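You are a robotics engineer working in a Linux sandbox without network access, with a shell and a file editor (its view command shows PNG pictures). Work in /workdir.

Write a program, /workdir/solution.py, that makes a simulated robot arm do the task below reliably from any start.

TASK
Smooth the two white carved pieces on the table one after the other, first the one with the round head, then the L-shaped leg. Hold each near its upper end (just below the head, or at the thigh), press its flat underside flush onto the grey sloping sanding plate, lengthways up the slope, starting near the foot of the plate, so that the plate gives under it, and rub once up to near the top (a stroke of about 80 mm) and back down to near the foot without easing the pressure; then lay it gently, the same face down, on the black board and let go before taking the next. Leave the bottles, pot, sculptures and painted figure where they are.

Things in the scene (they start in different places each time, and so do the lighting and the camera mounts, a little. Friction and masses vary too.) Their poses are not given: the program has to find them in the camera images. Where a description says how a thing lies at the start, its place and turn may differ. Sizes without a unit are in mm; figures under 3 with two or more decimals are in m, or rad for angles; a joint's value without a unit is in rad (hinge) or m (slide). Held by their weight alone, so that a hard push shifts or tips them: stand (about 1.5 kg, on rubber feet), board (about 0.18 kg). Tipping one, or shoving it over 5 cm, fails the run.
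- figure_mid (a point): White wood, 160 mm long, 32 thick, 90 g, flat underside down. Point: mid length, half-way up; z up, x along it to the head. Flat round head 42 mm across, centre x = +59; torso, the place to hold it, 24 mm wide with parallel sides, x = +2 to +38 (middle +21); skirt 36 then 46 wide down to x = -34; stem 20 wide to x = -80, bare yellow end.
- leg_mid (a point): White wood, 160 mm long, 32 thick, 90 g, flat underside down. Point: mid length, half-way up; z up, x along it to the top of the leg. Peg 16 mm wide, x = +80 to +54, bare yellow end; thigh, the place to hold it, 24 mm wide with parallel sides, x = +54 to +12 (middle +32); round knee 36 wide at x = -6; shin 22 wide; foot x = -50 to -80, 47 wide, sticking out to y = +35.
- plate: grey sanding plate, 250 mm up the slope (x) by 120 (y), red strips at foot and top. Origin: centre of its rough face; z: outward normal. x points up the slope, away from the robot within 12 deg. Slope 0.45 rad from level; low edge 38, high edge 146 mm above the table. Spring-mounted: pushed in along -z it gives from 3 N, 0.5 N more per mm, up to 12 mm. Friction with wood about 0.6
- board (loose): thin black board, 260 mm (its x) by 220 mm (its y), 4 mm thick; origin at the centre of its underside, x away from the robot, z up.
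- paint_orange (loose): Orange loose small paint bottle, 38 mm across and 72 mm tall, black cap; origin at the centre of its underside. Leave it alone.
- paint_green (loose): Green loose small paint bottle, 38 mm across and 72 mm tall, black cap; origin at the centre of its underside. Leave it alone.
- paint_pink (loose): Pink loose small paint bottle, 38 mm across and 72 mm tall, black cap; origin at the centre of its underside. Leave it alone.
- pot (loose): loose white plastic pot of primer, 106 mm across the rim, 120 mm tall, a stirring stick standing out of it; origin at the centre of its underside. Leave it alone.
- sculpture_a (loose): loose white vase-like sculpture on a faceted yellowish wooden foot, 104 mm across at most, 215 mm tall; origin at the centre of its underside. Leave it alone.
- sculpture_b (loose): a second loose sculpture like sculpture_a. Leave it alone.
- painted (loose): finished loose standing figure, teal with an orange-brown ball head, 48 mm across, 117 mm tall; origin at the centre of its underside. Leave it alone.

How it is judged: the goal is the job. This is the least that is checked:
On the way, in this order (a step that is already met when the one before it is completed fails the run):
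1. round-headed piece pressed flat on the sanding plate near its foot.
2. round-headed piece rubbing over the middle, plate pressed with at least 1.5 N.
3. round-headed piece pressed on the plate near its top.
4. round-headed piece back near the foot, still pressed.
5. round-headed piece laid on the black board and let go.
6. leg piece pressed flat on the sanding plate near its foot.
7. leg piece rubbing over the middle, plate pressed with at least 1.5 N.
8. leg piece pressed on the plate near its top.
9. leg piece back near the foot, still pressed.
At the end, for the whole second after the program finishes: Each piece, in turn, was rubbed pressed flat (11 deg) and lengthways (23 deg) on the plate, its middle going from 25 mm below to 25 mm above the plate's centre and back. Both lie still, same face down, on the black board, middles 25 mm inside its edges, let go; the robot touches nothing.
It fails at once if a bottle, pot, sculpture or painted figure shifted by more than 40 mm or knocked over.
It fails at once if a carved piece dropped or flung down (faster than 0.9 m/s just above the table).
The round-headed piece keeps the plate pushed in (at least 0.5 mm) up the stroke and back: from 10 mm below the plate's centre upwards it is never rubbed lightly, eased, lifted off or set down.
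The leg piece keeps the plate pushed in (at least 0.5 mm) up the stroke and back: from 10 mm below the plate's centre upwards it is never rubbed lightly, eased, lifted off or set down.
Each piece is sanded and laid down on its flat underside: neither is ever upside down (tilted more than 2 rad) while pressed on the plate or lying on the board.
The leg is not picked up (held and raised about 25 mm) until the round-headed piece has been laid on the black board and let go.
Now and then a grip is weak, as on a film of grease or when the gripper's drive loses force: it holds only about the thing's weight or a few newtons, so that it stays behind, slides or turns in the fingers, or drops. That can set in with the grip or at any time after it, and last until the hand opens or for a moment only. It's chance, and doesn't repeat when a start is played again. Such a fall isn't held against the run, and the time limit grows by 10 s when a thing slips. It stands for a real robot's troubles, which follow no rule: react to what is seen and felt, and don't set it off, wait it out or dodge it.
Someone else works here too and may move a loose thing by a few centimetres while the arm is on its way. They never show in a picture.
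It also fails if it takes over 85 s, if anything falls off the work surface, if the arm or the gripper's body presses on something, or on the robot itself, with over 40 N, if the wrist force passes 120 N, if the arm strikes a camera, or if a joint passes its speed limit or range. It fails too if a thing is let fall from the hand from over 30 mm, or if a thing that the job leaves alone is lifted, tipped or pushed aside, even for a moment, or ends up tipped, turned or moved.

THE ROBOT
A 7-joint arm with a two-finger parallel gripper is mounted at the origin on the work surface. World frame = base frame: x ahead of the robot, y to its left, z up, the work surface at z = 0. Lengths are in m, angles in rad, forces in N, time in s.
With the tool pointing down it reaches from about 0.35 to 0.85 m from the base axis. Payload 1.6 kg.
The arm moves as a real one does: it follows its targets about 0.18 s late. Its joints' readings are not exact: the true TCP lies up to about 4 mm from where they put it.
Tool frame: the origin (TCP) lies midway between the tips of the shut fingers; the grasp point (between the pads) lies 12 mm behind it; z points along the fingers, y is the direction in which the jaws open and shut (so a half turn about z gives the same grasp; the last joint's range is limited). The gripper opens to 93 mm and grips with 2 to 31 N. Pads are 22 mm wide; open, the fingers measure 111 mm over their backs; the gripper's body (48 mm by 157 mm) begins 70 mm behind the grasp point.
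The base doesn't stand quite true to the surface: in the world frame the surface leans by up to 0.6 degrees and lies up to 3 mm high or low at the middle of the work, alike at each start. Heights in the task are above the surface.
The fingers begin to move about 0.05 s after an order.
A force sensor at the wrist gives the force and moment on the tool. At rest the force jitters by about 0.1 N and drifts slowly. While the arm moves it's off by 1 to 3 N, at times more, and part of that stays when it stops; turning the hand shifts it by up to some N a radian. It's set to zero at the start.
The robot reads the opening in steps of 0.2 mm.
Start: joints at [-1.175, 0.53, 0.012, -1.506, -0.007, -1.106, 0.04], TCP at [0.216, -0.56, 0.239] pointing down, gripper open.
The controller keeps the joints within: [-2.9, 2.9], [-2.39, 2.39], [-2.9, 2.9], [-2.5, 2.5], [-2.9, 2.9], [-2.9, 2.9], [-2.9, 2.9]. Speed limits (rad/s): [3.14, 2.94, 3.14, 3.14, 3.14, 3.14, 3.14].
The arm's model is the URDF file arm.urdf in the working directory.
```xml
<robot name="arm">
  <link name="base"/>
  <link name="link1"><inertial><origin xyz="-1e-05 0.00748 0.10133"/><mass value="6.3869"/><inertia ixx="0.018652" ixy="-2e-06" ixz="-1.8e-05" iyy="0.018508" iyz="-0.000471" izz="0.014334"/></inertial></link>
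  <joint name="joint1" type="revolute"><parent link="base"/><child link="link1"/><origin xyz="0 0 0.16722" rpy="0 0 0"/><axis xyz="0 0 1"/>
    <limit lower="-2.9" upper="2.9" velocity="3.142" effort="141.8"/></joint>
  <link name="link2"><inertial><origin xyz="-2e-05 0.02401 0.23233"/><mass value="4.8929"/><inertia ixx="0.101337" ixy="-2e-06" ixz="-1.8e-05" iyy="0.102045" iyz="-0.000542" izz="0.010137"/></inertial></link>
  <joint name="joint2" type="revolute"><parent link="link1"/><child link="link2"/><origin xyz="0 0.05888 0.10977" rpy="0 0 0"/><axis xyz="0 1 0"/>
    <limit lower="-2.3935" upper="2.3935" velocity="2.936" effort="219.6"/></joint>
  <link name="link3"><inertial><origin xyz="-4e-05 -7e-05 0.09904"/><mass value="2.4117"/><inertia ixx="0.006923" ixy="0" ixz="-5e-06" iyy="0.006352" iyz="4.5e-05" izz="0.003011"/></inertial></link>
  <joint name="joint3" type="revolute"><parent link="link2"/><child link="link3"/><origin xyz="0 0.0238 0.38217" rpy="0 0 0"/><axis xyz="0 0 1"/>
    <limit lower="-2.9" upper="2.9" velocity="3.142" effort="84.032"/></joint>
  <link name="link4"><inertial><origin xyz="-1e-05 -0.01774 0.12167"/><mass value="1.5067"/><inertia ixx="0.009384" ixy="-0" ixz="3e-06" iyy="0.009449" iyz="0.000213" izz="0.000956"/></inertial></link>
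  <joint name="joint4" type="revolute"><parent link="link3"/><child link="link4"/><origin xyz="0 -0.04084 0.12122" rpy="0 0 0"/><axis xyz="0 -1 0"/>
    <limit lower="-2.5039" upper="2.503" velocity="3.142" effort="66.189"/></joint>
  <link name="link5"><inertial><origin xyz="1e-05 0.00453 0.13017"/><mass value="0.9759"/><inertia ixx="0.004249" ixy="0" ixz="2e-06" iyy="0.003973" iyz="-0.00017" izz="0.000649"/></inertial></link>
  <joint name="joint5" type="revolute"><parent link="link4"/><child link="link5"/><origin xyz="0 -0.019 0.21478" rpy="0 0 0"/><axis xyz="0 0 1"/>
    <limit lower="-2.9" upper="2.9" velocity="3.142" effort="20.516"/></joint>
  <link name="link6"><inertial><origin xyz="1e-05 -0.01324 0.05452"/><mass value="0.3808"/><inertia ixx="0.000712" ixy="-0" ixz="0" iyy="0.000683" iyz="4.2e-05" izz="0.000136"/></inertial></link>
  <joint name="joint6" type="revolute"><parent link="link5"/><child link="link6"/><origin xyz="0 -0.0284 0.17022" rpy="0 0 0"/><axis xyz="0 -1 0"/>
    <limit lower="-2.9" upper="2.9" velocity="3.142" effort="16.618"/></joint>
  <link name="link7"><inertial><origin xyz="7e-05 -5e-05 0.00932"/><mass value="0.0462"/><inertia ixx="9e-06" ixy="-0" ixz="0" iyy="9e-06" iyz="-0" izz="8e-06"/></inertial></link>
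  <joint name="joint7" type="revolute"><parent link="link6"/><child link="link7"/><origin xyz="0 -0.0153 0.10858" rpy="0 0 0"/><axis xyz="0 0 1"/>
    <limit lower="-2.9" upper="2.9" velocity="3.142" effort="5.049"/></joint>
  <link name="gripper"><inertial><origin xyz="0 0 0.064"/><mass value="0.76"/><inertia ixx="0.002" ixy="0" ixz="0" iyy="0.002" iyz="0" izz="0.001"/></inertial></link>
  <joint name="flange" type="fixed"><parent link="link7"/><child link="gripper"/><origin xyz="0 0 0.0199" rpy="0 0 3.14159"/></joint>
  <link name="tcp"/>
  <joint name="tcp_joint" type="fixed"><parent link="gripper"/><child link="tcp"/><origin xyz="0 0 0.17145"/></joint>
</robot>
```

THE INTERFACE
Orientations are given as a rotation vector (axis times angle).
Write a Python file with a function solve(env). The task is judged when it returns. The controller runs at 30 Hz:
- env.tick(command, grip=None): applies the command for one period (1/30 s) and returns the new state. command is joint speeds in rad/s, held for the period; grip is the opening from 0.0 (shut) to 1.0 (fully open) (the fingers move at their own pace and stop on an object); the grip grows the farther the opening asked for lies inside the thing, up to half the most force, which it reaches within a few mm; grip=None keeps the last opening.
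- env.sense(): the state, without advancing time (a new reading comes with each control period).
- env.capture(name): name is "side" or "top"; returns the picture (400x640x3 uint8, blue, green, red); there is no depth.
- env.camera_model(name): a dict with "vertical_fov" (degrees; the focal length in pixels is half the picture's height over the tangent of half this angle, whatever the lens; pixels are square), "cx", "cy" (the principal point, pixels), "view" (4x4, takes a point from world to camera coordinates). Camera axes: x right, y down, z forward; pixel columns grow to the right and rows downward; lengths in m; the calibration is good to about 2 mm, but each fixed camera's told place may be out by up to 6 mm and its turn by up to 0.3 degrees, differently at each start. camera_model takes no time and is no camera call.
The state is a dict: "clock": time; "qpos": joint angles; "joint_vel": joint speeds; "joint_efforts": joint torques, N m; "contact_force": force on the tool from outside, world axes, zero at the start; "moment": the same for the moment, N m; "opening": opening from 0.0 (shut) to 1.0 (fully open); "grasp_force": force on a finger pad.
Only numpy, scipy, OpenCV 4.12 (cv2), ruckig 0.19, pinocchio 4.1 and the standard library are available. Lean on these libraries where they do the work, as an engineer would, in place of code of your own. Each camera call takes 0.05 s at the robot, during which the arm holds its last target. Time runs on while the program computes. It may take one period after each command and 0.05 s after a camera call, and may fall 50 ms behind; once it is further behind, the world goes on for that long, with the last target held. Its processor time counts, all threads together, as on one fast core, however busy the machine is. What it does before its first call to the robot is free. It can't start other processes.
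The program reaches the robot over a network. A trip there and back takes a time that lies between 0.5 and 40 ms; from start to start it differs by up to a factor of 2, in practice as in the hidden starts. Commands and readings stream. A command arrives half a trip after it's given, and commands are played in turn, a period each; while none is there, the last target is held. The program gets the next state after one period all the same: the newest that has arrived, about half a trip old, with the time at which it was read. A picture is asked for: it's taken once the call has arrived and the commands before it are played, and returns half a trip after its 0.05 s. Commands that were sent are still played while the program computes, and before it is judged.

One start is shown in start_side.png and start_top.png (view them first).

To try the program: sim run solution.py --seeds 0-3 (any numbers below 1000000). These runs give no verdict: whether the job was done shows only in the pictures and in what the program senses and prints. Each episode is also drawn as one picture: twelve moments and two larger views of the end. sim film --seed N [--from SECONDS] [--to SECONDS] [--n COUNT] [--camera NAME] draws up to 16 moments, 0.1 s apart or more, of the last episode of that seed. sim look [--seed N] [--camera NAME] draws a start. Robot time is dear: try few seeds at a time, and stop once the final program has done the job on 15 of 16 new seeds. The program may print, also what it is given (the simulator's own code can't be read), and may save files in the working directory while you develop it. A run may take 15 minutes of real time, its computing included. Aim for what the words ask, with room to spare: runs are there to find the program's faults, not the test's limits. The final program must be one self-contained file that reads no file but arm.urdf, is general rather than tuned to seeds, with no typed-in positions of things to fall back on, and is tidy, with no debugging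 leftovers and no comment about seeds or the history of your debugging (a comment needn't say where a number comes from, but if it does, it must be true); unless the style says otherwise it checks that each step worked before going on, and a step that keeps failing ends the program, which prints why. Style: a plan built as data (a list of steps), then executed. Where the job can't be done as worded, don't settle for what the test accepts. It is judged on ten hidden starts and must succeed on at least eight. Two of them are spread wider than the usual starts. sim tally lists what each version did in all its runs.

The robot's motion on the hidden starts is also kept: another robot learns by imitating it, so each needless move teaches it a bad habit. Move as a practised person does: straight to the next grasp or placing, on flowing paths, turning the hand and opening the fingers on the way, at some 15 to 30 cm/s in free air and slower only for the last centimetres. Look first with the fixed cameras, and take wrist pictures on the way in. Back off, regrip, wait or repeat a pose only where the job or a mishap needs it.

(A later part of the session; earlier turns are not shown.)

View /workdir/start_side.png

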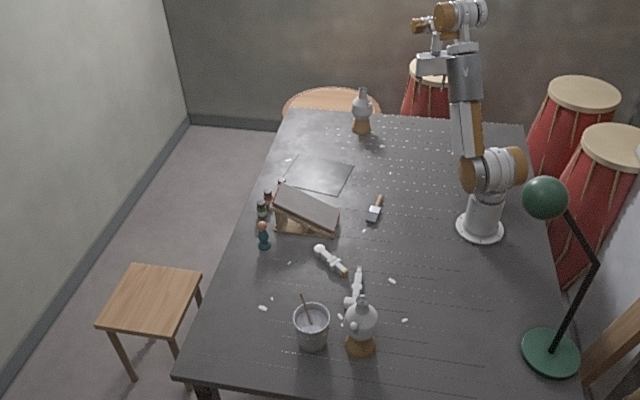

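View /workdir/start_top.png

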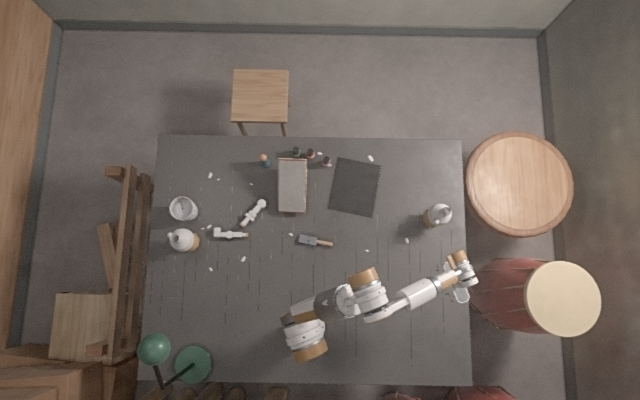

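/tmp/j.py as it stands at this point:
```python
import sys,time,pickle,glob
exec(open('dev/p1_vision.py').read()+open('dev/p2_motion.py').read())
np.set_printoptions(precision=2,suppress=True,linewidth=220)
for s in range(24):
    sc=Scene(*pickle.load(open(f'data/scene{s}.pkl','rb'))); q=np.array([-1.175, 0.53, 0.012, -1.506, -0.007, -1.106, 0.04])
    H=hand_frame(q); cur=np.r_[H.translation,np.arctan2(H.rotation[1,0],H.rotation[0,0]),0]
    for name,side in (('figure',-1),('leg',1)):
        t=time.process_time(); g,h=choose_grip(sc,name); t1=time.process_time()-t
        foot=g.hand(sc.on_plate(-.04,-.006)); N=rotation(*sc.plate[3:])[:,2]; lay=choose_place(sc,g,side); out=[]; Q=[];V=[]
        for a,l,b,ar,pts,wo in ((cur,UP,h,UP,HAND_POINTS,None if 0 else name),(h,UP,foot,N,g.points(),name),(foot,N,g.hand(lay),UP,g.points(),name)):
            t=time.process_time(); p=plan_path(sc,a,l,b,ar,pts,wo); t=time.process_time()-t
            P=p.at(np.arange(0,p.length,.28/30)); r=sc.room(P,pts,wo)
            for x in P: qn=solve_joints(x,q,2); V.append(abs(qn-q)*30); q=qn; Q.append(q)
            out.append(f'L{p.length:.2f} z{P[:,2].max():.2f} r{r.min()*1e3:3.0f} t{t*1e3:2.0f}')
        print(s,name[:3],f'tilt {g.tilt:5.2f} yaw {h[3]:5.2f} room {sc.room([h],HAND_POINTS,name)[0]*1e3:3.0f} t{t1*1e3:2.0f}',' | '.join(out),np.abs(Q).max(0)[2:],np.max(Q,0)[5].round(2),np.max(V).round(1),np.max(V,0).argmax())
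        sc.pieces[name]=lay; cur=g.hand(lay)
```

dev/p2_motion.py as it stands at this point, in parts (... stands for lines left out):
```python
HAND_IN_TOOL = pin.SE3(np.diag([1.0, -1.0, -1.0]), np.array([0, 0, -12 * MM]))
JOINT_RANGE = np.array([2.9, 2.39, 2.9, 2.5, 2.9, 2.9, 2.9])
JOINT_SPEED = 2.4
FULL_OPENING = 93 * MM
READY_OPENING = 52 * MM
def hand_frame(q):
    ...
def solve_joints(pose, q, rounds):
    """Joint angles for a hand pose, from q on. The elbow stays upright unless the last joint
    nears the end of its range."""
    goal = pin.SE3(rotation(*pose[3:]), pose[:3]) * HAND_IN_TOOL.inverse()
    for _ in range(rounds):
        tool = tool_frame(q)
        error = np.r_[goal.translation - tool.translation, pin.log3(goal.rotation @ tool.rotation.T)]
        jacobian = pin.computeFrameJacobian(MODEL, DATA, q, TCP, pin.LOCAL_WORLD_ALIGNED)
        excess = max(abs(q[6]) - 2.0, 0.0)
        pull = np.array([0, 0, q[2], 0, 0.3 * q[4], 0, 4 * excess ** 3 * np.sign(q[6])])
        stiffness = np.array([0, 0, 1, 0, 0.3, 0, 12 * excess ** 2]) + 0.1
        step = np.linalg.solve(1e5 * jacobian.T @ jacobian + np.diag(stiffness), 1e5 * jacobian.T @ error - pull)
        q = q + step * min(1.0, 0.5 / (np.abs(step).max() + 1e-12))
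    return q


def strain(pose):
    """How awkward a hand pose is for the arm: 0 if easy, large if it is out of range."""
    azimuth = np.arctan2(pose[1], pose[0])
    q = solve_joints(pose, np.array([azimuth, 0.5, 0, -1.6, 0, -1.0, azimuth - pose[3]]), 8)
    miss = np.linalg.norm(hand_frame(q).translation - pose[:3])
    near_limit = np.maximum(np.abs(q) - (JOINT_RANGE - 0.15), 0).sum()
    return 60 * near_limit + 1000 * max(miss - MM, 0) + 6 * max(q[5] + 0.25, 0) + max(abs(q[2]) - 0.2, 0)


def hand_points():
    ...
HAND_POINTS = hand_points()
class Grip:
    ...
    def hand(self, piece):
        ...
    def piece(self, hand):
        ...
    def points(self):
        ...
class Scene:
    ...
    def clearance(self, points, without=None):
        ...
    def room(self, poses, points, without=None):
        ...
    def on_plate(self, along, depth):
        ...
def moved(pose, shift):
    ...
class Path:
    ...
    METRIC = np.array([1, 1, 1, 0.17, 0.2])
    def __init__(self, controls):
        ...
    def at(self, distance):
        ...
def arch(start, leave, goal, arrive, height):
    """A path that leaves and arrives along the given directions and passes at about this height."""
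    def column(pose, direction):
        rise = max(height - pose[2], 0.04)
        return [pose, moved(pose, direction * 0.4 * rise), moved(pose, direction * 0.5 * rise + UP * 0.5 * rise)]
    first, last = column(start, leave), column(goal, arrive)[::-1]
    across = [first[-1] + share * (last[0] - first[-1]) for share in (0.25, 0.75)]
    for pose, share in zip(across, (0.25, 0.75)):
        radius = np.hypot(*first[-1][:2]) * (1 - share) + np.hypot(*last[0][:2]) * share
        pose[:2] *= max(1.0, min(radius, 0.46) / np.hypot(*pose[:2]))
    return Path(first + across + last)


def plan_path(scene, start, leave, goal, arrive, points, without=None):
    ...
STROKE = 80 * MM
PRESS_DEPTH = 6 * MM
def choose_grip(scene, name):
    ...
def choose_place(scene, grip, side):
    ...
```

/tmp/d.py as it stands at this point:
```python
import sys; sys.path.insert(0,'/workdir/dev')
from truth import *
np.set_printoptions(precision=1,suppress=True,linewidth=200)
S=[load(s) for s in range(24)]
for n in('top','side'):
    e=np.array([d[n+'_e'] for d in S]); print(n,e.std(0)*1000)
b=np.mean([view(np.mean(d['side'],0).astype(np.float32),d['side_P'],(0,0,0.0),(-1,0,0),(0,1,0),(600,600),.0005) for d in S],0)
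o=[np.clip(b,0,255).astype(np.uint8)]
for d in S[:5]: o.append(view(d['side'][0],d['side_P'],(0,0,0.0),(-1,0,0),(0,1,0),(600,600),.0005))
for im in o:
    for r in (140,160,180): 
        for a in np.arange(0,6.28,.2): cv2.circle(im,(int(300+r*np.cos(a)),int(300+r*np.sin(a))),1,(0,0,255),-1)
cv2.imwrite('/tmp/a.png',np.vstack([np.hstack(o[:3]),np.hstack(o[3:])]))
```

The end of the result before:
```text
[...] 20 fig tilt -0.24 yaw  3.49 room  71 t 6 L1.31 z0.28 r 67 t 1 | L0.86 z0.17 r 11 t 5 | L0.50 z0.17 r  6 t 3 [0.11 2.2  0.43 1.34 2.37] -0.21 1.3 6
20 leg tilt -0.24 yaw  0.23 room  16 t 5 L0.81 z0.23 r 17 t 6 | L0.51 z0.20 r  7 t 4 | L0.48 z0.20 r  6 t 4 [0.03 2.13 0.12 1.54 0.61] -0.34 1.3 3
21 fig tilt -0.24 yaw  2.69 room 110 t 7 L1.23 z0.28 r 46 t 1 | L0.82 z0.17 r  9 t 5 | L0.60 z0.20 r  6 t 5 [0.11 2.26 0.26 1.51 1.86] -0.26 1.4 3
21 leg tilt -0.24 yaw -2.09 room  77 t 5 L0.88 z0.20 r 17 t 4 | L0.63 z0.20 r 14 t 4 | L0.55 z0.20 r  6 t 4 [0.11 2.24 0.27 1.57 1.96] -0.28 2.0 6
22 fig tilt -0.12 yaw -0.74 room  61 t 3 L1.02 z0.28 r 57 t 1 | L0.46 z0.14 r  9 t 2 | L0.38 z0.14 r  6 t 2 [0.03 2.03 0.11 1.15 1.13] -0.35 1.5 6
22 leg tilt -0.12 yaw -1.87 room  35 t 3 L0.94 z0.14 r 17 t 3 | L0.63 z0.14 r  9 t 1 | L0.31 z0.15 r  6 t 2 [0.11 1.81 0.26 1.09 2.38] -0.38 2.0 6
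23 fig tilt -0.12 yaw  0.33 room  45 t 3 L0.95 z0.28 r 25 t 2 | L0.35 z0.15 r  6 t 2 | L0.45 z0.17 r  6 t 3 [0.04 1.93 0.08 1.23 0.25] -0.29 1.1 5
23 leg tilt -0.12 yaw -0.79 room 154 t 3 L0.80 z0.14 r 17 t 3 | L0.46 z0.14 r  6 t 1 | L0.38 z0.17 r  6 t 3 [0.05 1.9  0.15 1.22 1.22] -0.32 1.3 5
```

```bash
cd /workdir; python3 - <<'E'
s=open('dev/p2_motion.py').read()
s=s.replace("0.3 * q[4]","1.5 * q[4]").replace("[0, 0, 1, 0, 0.3, 0, 12","[0, 0, 1, 0, 1.5, 0, 12").replace(" + 6 * max(q[5] + 0.25, 0)","").replace("JOINT_RANGE - 0.15","JOINT_RANGE - 0.14")
s=s.replace('''    across = [first[-1] + share * (last[0] - first[-1]) for share in (0.25, 0.75)]
    for pose, share in zip(across, (0.25, 0.75)):
        radius = np.hypot(*first[-1][:2]) * (1 - share) + np.hypot(*last[0][:2]) * share
        pose[:2] *= max(1.0, min(radius, 0.46) / np.hypot(*pose[:2]))
''','''    across, sloped = [], np.sign(leave[2] - arrive[2])  # the pitch changes away from the sloping end
    for share in (0.25, 0.75):
        pose = first[-1] + (last[0] - first[-1]) * np.r_[[share] * 4, share + 0.25 * sloped]
        radius = np.hypot(*first[-1][:2]) * (1 - share) + np.hypot(*last[0][:2]) * share
        pose[:2] *= max(1.0, min(radius, 0.5) / np.hypot(*pose[:2]))
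        across.append(pose)
''')
open('dev/p2_motion.py','w').write(s)
E
OMP_NUM_THREADS=1 python3 /tmp/j.py
cat > dev/p3_first.py <<'E'
import pickle,hashlib
class Arm:
    def __init__(self, env):
        self.env=env; self.state=env.sense(); self.q=self.state['qpos'].copy()
        H=hand_frame(self.q); self.pose=np.r_[H.translation,np.arctan2(H.rotation[1,0],H.rotation[0,0]),0]
        self.open=FULL_OPENING; self.log=[]; self.tag=''; self.pics=[]
    def tick(self,pose=None):
        if pose is not None: self.pose=pose
        dq=solve_joints(self.pose,self.q,2)-self.q; dq*=min(1,JOINT_SPEED*DT/(abs(dq).max()+1e-12)); self.q=self.q+dq
        self.state=self.env.tick(dq/DT,self.open/FULL_OPENING); self.log.append((self.tag,self.pose.copy(),self.q.copy(),self.state))
    def follow(self,path,speed=.28,v0=0,v1=0,acc=.7):
        inp=ruckig.InputParameter(1); inp.current_velocity=[v0]; inp.current_position=[0]; inp.target_position=[path.length]; inp.target_velocity=[v1]
        inp.max_velocity=[speed]; inp.max_acceleration=[acc]; inp.min_acceleration=[-.5*acc]; inp.max_jerk=[4]
        tr=ruckig.Trajectory(1); ruckig.Ruckig(1).calculate(inp,tr)
        for t in np.arange(DT,tr.duration+DT,DT):
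            s=tr.at_time(min(t,tr.duration))[0][0]; self.tick(path.at(s)); yield path.length-s
    def wait(self,t):
        for _ in range(round(t/DT)): self.tick()
    def snap(self,n):
        im=self.env.capture(n); self.pics.append((self.tag,n,im,self.env.sense())); return im
def solve(env):
    arm=Arm(env); top,side=Camera(env.camera_model('top')),Camera(env.camera_model('side'))
    pic=arm.snap('top'); calibrate(top,side,pic,arm.snap('side')); clear=unhidden(top,arm.q)
    pl=find_plate(top,pic,clear)[0]
    sc=Scene(pl,find_board(top,pic,clear)[0],find_bystanders(top,pic,clear,pl),{k:f.search(top,pic,clear,work_area(.024,.005))[0] for k,f in FINDERS.items()})
    N=rotation(*pl[3:])[:,2]
    try:
      for name,sd in (('figure',-1),('leg',1)):
        g,h=choose_grip(sc,name); arm.tag='reach'; arm.open=READY_OPENING; print(name,g,h.round(3),env.sense()['clock'])
        marks=[.5,.3,.15,.07]
        for left in arm.follow(plan_path(sc,arm.pose,UP,h,UP,HAND_POINTS,name)):
            if marks and left<marks[0]: marks.pop(0); arm.snap('top'); arm.snap('side')
        arm.tag='close'; arm.wait(.15)
        for o in np.linspace(READY_OPENING,10*MM,12): arm.open=o; arm.tick()
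        arm.wait(.25); arm.open=0; arm.wait(.2); arm.snap('top'); arm.snap('side'); arm.tag='carry'
        list(arm.follow(plan_path(sc,h,UP,g.hand(sc.on_plate(-.04,-.012)),N,g.points(),name),v1=.02)); arm.tag='press'
        list(arm.follow(Path([arm.pose,g.hand(sc.on_plate(-.04,.006))]),.02,v0=.02)); arm.wait(.5); arm.snap('top'); arm.snap('side'); arm.tag='up'
        list(arm.follow(Path([arm.pose,g.hand(sc.on_plate(.04,.006))]),.08,acc=.4)); arm.tag='down'
        list(arm.follow(Path([arm.pose,g.hand(sc.on_plate(-.04,.006))]),.08,acc=.4)); arm.wait(.3); arm.snap('top'); arm.tag='carry2'
        lay=choose_place(sc,g,sd)
        list(arm.follow(plan_path(sc,arm.pose,N,moved(g.hand(lay),UP*.012),UP,g.points(),name),v1=.015)); arm.tag='lay'
        arm.wait(0); base=None
        for i in range(60):
            arm.tick(moved(arm.pose,-UP*.012*DT))
            if i==8: base=np.mean([l[3]['contact_force'][2] for l in arm.log[-4:]])
            if base is not None and arm.state['contact_force'][2]-base>3: break
        z=hand_frame(arm.state['qpos']).translation[2]; print('lay contact',(z-g.hand(lay)[2])*1e3)
        arm.pose[2]=z; arm.wait(.3); arm.tag='open'; arm.open=READY_OPENING; arm.wait(.35); sc.pieces[name]=lay
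      arm.tag='leave'; list(arm.follow(Path([arm.pose,moved(arm.pose,UP*.08)]))); arm.wait(.2); arm.snap('top'); arm.snap('side')
    finally:
      h=hashlib.md5(str(env.camera_model('top')['view'].round(4)).encode()).hexdigest()[:6]; print('LOG',h)
      pickle.dump(dict(log=arm.log,pics=arm.pics,top=top.matrix,side=side.matrix,top_m=env.camera_model('top'),side_m=env.camera_model('side'),plate=pl),open(f'data/run_{h}.pkl','wb'))
E
cat dev/p1_vision.py dev/p2_motion.py dev/p3_first.py > first.py; sim run first.py --seeds 0-1
```

```text
0 fig tilt  0.00 yaw  1.57 room  92 t 2 L1.14 z0.28 r 58 t 2 | L0.65 z0.14 r  7 t 2 | L0.59 z0.20 r  6 t 5 [0.32 2.36 0.16 1.15 0.9 ] 0.11 1.3 6
0 leg tilt  0.00 yaw -0.98 room  77 t 1 L0.85 z0.20 r 17 t 5 | L0.39 z0.15 r 15 t 3 | L0.52 z0.20 r  6 t 4 [0.41 2.33 0.15 1.18 1.21] 0.08 2.5 0
1 fig tilt  0.00 yaw -0.06 room  72 t 1 L1.04 z0.28 r 23 t 1 | L0.60 z0.17 r 10 t 4 | L0.49 z0.17 r  6 t 3 [0.56 2.38 0.25 1.15 0.7 ] 0.02 1.8 0
1 leg tilt  0.00 yaw  1.98 room  24 t 3 L1.17 z0.20 r 17 t10 | L0.80 z0.17 r 14 t12 | L0.43 z0.17 r  6 t 3 [0.54 2.35 0.37 1.12 1.13] -0.0 1.5 6
2 fig tilt  0.00 yaw -2.39 room  18 t 3 L1.00 z0.28 r 18 t 1 | L0.56 z0.14 r 11 t 1 | L0.40 z0.14 r  6 t 2 [0.56 2.25 0.38 1.15 2.64] 0.05 2.3 6
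2 leg tilt  0.00 yaw -2.18 room 140 t 1 L0.86 z0.14 r 17 t 3 | L0.55 z0.14 r  8 t 1 | L0.35 z0.15 r  6 t 3 [0.57 2.22 0.33 0.76 2.57] 0.03 2.3 6
3 fig tilt  0.00 yaw -2.12 room  47 t 1 L1.00 z0.28 r 32 t 1 | L0.55 z0.14 r 12 t 2 | L0.48 z0.14 r  6 t 1 [0.47 2.18 0.2  1.15 2.5 ] -0.04 2.3 6
3 leg tilt  0.00 yaw  0.65 room  54 t 1 L0.84 z0.17 r 17 t 4 | L0.41 z0.17 r  8 t 3 | L0.41 z0.14 r  6 t 1 [0.09 2.15 0.03 0.96 0.47] -0.06 1.2 5
4 fig tilt  0.24 yaw -0.89 room   5 t 8 L0.94 z0.28 r  5 t 4 | L0.45 z0.17 r  5 t 4 | L0.46 z0.17 r  6 t 4 [0.67 2.37 0.2  1.15 1.31] 0.46 2.5 0
4 leg tilt  0.00 yaw  2.34 room  48 t 3 L1.07 z0.17 r 17 t 5 | L0.71 z0.14 r 12 t 1 | L0.40 z0.17 r  6 t 9 [0.44 2.28 0.22 0.95 1.52] 0.0 1.4 5
5 fig tilt  0.00 yaw  1.24 room  92 t 1 L1.13 z0.28 r 52 t 1 | L0.54 z0.14 r 14 t 2 | L0.39 z0.14 r  6 t 1 [0.14 2.07 0.07 1.15 0.62] -0.11 0.9 5
5 leg tilt  0.00 yaw -0.60 room  27 t 1 L0.57 z0.11 r 16 t 2 | L0.33 z0.15 r  9 t 2 | L0.34 z0.15 r  6 t 2 [0.25 1.96 0.1  0.82 0.86] -0.14 1.7 6
6 fig tilt  0.00 yaw -2.16 room  31 t 3 L1.15 z0.28 r 29 t 1 | L0.68 z0.14 r 11 t 2 | L0.44 z0.14 r  6 t 1 [0.52 2.17 0.45 1.15 2.71] -0.04 1.9 6
6 leg tilt  0.00 yaw  1.15 room 114 t 1 L0.87 z0.14 r 17 t 4 | L0.48 z0.15 r 12 t 2 | L0.37 z0.14 r  6 t 1 [0.13 2.1  0.07 0.89 0.62] -0.06 1.0 0
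7 fig tilt -0.12 yaw -2.43 room  49 t 5 L1.10 z0.28 r 34 t 7 | L0.71 z0.20 r 14 t 6 | L0.56 z0.20 r  6 t 5 [0.37 2.31 0.31 1.16 2.62] -0.07 2.0 6
7 leg tilt  0.00 yaw  0.76 room  59 t 1 L0.99 z0.23 r 17 t 7 | L0.55 z0.15 r 11 t 3 | L0.50 z0.20 r  6 t 5 [0.45 2.35 0.09 1.2  0.45] 0.11 2.2 0
8 fig tilt -0.12 yaw  3.65 room  60 t 5 L1.34 z0.28 r 48 t 2 | L0.96 z0.20 r 13 t 8 | L0.43 z0.15 r  6 t 3 [0.26 2.3  0.35 1.15 2.58] -0.13 1.4 6
8 leg tilt -0.12 yaw -2.74 room 154 t 6 L0.96 z0.17 r 17 t 4 | L0.69 z0.15 r 15 t 3 | L0.42 z0.17 r  6 t 4 [0.49 2.27 0.61 1.18 2.7 ] -0.16 2.6 6
9 fig tilt -0.24 yaw -2.02 room  16 t 7 L1.13 z0.28 r 12 t 1 | L0.65 z0.14 r  9 t10 | L0.50 z0.14 r  6 t 1 [0.16 2.1  0.25 1.27 2.5 ] -0.45 1.8 6
9 leg tilt  0.00 yaw  0.65 room 104 t 1 L0.90 z0.14 r 17 t 3 | L0.43 z0.14 r 11 t 1 | L0.42 z0.14 r  6 t 1 [0.23 2.15 0.1  1.33 0.71] -0.08 1.1 0
10 fig tilt  0.00 yaw -0.34 room  76 t 1 L1.03 z0.28 r 33 t 1 | L0.35 z0.14 r  7 t 2 | L0.48 z0.14 r  6 t 1 [0.29 1.99 0.1  1.15 0.8 ] -0.16 1.1 0
10 leg tilt -0.48 yaw -2.25 room  11 t 8 L1.01 z0.11 r  8 t12 | L0.62 z0.15 r  8 t11 | L0.43 z0.15 r  6 t 2 [0.42 2.02 0.47 1.45 2.56] 0.03 1.4 6
11 fig tilt -0.24 yaw -1.22 room  50 t 5 L0.92 z0.28 r 25 t 4 | L0.53 z0.17 r  9 t 4 | L0.58 z0.20 r  6 t 5 [0.2  2.32 0.15 1.36 1.31] -0.22 1.6 6
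11 leg tilt -0.12 yaw -2.21 room  38 t 5 L1.11 z0.23 r 17 t 8 | L0.72 z0.17 r  8 t 5 | L0.53 z0.20 r  6 t 5 [0.37 2.37 0.24 1.47 2.55] -0.05 2.1 6
12 fig tilt  0.00 yaw -2.49 room  67 t 3 L1.06 z0.28 r 48 t 1 | L0.60 z0.14 r 14 t 2 | L0.52 z0.14 r  6 t 1 [0.44 2.09 0.41 1.15 2.73] -0.12 2.2 6
12 leg tilt -0.48 yaw  2.13 room  17 t 9 L1.08 z0.11 r 14 t13 | L0.99 z0.29 r 11 t11 | L0.44 z0.15 r  6 t 1 [0.29 1.94 0.23 1.47 1.03] -0.6 0.7 0
13 fig tilt  0.24 yaw -0.46 room  10 t10 L0.88 z0.28 r 10 t 4 | L0.35 z0.17 r 10 t 4 | L0.39 z0.14 r  6 t 1 [0.53 2.42 0.14 1.15 0.81] 0.44 2.5 0
13 leg tilt  0.36 yaw  2.03 room -30 t 9 L1.04 z0.11 r-32 t12 | L0.75 z0.15 r-31 t 1 | L0.32 z0.15 r  6 t 1 [0.84 2.47 0.31 0.75 1.41] 0.65 1.4 6
14 fig tilt  0.00 yaw  3.38 room 151 t 4 L1.20 z0.28 r 50 t 1 | L0.84 z0.20 r 14 t 6 | L0.40 z0.14 r  6 t 2 [0.46 2.17 0.45 1.15 2.67] -0.09 2.0 6
14 leg tilt  0.00 yaw -0.15 room  34 t 1 L1.05 z0.17 r 17 t 5 | L0.63 z0.14 r 10 t 1 | L0.33 z0.15 r  6 t 2 [0.38 2.15 0.15 1.05 0.82] -0.12 1.3 0
15 fig tilt  0.00 yaw  2.50 room  74 t 3 L1.17 z0.28 r 27 t 3 | L0.76 z0.20 r  8 t10 | L0.63 z0.20 r  6 t 5 [0.31 2.34 0.37 1.15 2.11] 0.11 2.4 6
15 leg tilt -0.24 yaw -2.35 room  16 t 9 L1.19 z0.20 r 13 t12 | L0.67 z0.14 r 12 t 2 | L0.56 z0.20 r  6 t 5 [0.44 2.16 0.59 1.45 2.71] -0.31 1.8 6
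16 fig tilt  0.00 yaw -1.09 room 124 t 1 L0.88 z0.28 r 51 t 1 | L0.43 z0.14 r 14 t 2 | L0.45 z0.14 r  6 t 1 [0.35 2.11 0.13 1.15 1.43] -0.06 1.9 0
16 leg tilt  0.00 yaw  1.13 room  63 t 1 L1.02 z0.14 r 17 t 4 | L0.63 z0.14 r  6 t 1 | L0.38 z0.14 r  6 t 1 [0.28 2.18 0.12 0.86 0.92] -0.09 1.3 0
17 fig tilt  0.00 yaw  0.15 room  73 t 1 L0.95 z0.28 r 46 t 1 | L0.47 z0.14 r 11 t 3 | L0.39 z0.14 r  6 t 3 [0.42 2.31 0.16 1.15 0.77] 0.03 1.3 0
17 leg tilt  0.00 yaw  3.40 room  92 t 3 L1.18 z0.17 r 17 t 5 | L0.94 z0.17 r 10 t 6 | L0.34 z0.15 r  6 t 3 [0.51 2.29 0.49 0.89 2.43] 0.01 2.1 6
18 fig tilt -0.12 yaw  2.86 room  30 t 5 L1.15 z0.28 r 30 t 5 | L0.76 z0.20 r 13 t 7 | L0.56 z0.20 r  6 t 5 [0.18 2.33 0.31 1.18 2.35] -0.06 2.4 6
18 leg tilt -0.12 yaw  0.69 room 106 t 3 L0.96 z0.23 r 17 t 6 | L0.53 z0.15 r 14 t 3 | L0.56 z0.23 r  6 t 6 [0.11 2.31 0.07 1.29 0.45] -0.09 1.3 3
19 fig tilt  0.00 yaw -2.95 room  72 t 4 L0.89 z0.28 r 26 t 1 | L0.62 z0.14 r  7 t 2 | L0.38 z0.14 r  6 t 2 [0.53 2.19 0.58 1.15 2.74] 0.0 2.4 6
19 leg tilt -0.24 yaw  3.03 room  17 t12 L1.05 z0.11 r 14 t16 | L0.83 z0.14 r 14 t12 | L0.31 z0.15 r  6 t 2 [0.26 2.05 0.13 0.94 1.97] -0.36 1.1 6
20 fig tilt  0.00 yaw  3.49 room  71 t 3 L1.32 z0.28 r 55 t 1 | L0.87 z0.17 r  7 t 5 | L0.51 z0.17 r  6 t 4 [0.51 2.35 0.47 1.15 2.56] 0.09 2.4 6
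20 leg tilt  0.00 yaw  0.23 room  31 t 1 L0.81 z0.23 r 17 t 6 | L0.52 z0.20 r 12 t 5 | L0.49 z0.20 r  6 t 5 [0.22 2.33 0.16 1.21 0.69] 0.06 1.3 6
21 fig tilt -0.12 yaw  2.69 room 111 t 5 L1.23 z0.28 r 42 t 2 | L0.83 z0.17 r 13 t 6 | L0.60 z0.20 r  6 t 5 [0.24 2.36 0.24 1.31 2.05] -0.06 1.4 3
21 leg tilt -0.12 yaw -2.09 room  93 t 3 L0.88 z0.20 r 17 t 5 | L0.58 z0.17 r 10 t 4 | L0.55 z0.20 r  6 t 4 [0.31 2.34 0.18 1.38 2.17] -0.09 2.4 6
22 fig tilt  0.00 yaw -0.74 room  76 t 1 L1.02 z0.28 r 67 t 1 | L0.44 z0.14 r  9 t 1 | L0.36 z0.14 r  6 t 1 [0.27 2.03 0.11 1.15 1.25] -0.15 1.5 6
22 leg tilt  0.00 yaw -1.87 room  28 t 1 L0.95 z0.14 r 17 t 3 | L0.63 z0.14 r 12 t 1 | L0.32 z0.15 r  6 t 2 [0.42 1.91 0.18 0.93 2.49] -0.18 1.9 6
23 fig tilt  0.00 yaw  0.33 room  41 t 1 L0.95 z0.28 r 25 t 2 | L0.35 z0.15 r 10 t 2 | L0.45 z0.17 r  6 t 3 [0.12 2.   0.03 1.15 0.27] -0.1 1.3 5
23 leg tilt  0.00 yaw -0.79 room 147 t 1 L0.80 z0.14 r 17 t 3 | L0.46 z0.14 r 10 t 1 | L0.39 z0.17 r  6 t 3 [0.38 2.   0.13 1.01 1.39] -0.12 1.4 5
seed 0: ran (38.88 s, 0.48 s of it while the program computed)
  peaks (forces smoothed over 0.04 s; joint_speed as a share of its limit): {'wrist_N': 10.2, 'joint_speed': 0.53}
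  printed:
    figure Grip(name='figure', along=np.float64(0.022), height=0.006, tilt=0) [0.472 0.353 0.022 1.573 0.   ] 0.5333
    lay contact -1.3817383156417076
    leg Grip(name='leg', along=np.float64(0.032), height=0.006, tilt=0) [ 0.479  0.092  0.022 -0.977  0.   ] 19.4083
    lay contact -0.9757253145148553
    LOG 9d3520
seed 1: ran (39.97 s, 0.42 s of it while the program computed)
  peaks (forces smoothed over 0.04 s; joint_speed as a share of its limit): {'wrist_N': 10.63, 'joint_speed': 0.53}
  printed:
    figure Grip(name='figure', along=np.float64(0.022), height=0.006, tilt=0) [ 0.642  0.285  0.022 -0.06   0.   ] 0.55
    lay contact -0.5686936393193703
    leg Grip(name='leg', along=np.float64(0.032), height=0.006, tilt=0) [0.436 0.465 0.022 1.98  0.   ] 18.4083
    lay contact -0.540737549315471
    LOG 308448
seed 0 drawn, picture: /workdir/pics/film_27_0.png
seed 1 drawn, picture: /workdir/pics/film_27_1.png
2 run
```

View /workdir/pics/film_27_0.png

```bash
cd /workdir; python3 -c "import matplotlib" ; cat > dev/plot.py <<'E'
import sys,pickle,numpy as np,cv2
exec(open('dev/p1_vision.py').read()+open('dev/p2_motion.py').read())
def plot(h,t0=0,t1=999,out='/tmp/a.png'):
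    d=pickle.load(open(f'data/run_{h}.pkl','rb')); L=[l for l in d['log'] if t0<=l[3]['clock']<=t1]; R=rotation(*d['plate'][3:])
    t=np.array([l[3]['clock'] for l in L]); F=np.array([l[3]['contact_force'] for l in L]); Mo=np.array([l[3]['moment'] for l in L])
    H=[hand_frame(l[3]['qpos']) for l in L]; P=np.array([x.translation for x in H]); C=np.array([l[1][:3] for l in L])
    Mh=np.array([x.rotation.T@m for x,m in zip(H,Mo)])
    rows=[('F plate xyz',F@R,(-8,12)),('F world',F,(-8,12)),('moment hand',Mh,(-1,1)),('grasp N, opening mm',np.array([[l[3]['grasp_force'],l[3]['opening']*93] for l in L]),(0,40)),('n meas, cmd mm',np.c_[(P-d['plate'][:3])@R[:,2],(C-d['plate'][:3])@R[:,2]]*1e3,(10,40)),('speed',np.linalg.norm(np.gradient(P,t,axis=0),axis=1)[:,None],(0,.4))]
    W,Hh=1900,250; ims=[]
    for name,Y,(a,b) in rows:
        im=np.full((Hh,W,3),255,np.uint8); X=(t-t[0])/(t[-1]-t[0])*(W-60)+50
        for v in np.linspace(a,b,11): y=int((b-v)/(b-a)*(Hh-20)+10); cv2.line(im,(50,y),(W,y),(225,225,225)); cv2.putText(im,f'{v:.3g}',(2,y+4),0,.4,(0,0,0))
        for i in range(len(L)):
            if i==0 or L[i][0]!=L[i-1][0]: cv2.line(im,(int(X[i]),0),(int(X[i]),Hh),(180,180,180)); cv2.putText(im,f'{L[i][0]} {t[i]:.1f}',(int(X[i])+2,25+12*(i%4)),0,.38,(0,0,0))
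        for k,c in zip(range(Y.shape[1]),[(0,0,255),(0,160,0),(255,0,0)]): cv2.polylines(im,[np.c_[X,np.clip((b-Y[:,k])/(b-a),-.1,1.1)*(Hh-20)+10].astype(np.int32)],False,c,1,cv2.LINE_AA)
        cv2.putText(im,name,(60,Hh-8),0,.55,(0,0,0)); ims.append(im)
    cv2.imwrite(out,np.vstack(ims))
if __name__=='__main__': plot(sys.argv[1],*map(float,sys.argv[2:4]),*sys.argv[4:])
E
python3 dev/plot.py 9d3520 5 20 /tmp/a.png;python3 dev/plot.py 308448 23 40 /tmp/b.png
```

View /tmp/a.png

View /tmp/b.png

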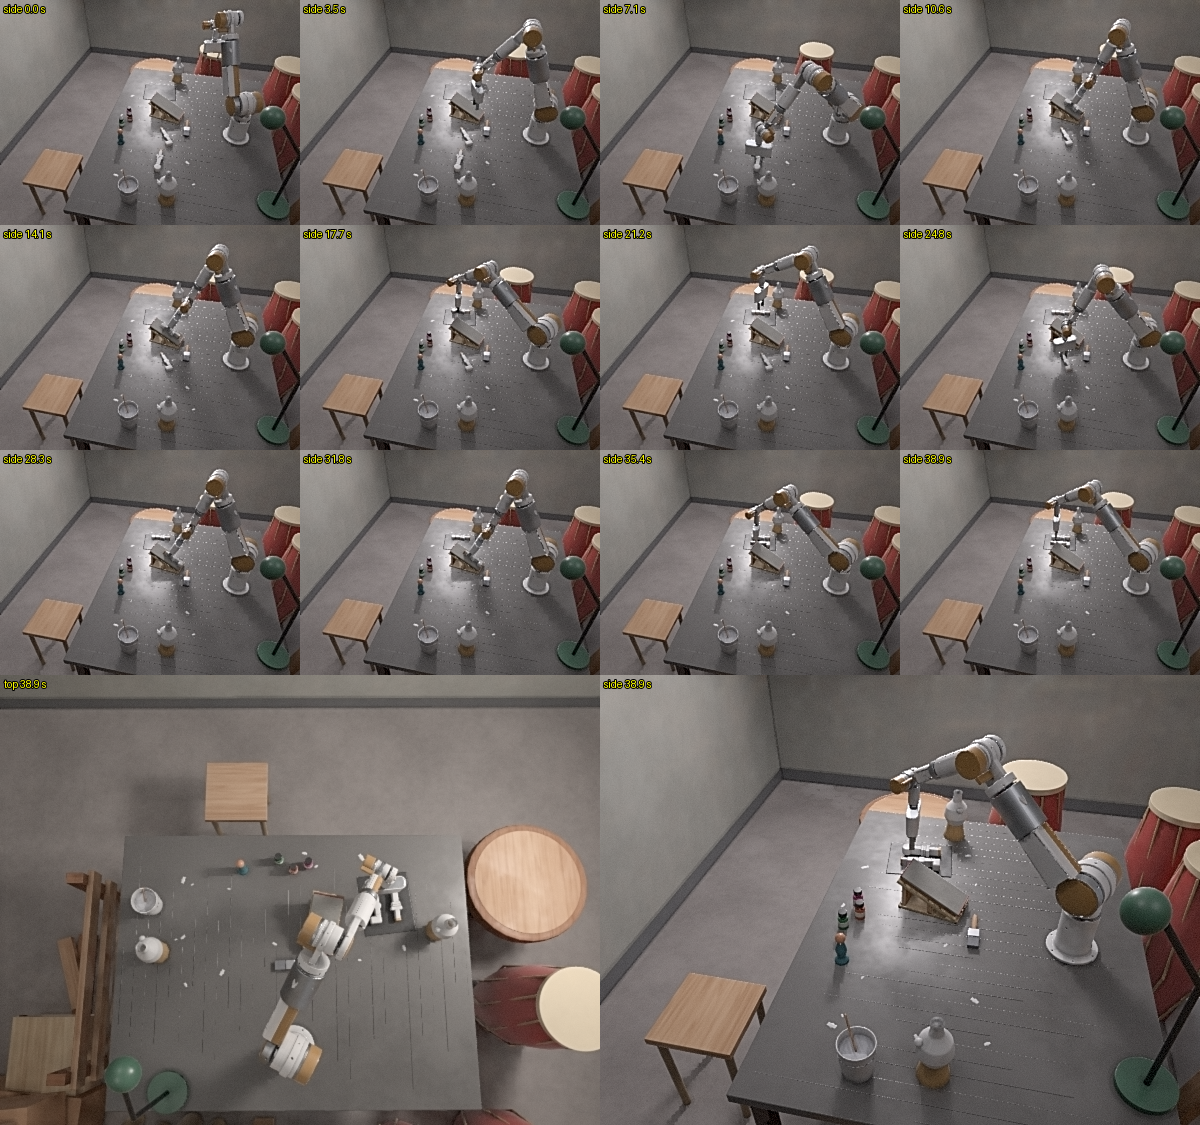

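```text
Traceback (most recent call last):
  File "<string>", line 1, in <module>
    import matplotlib
ModuleNotFoundError: No module named 'matplotlib'
```

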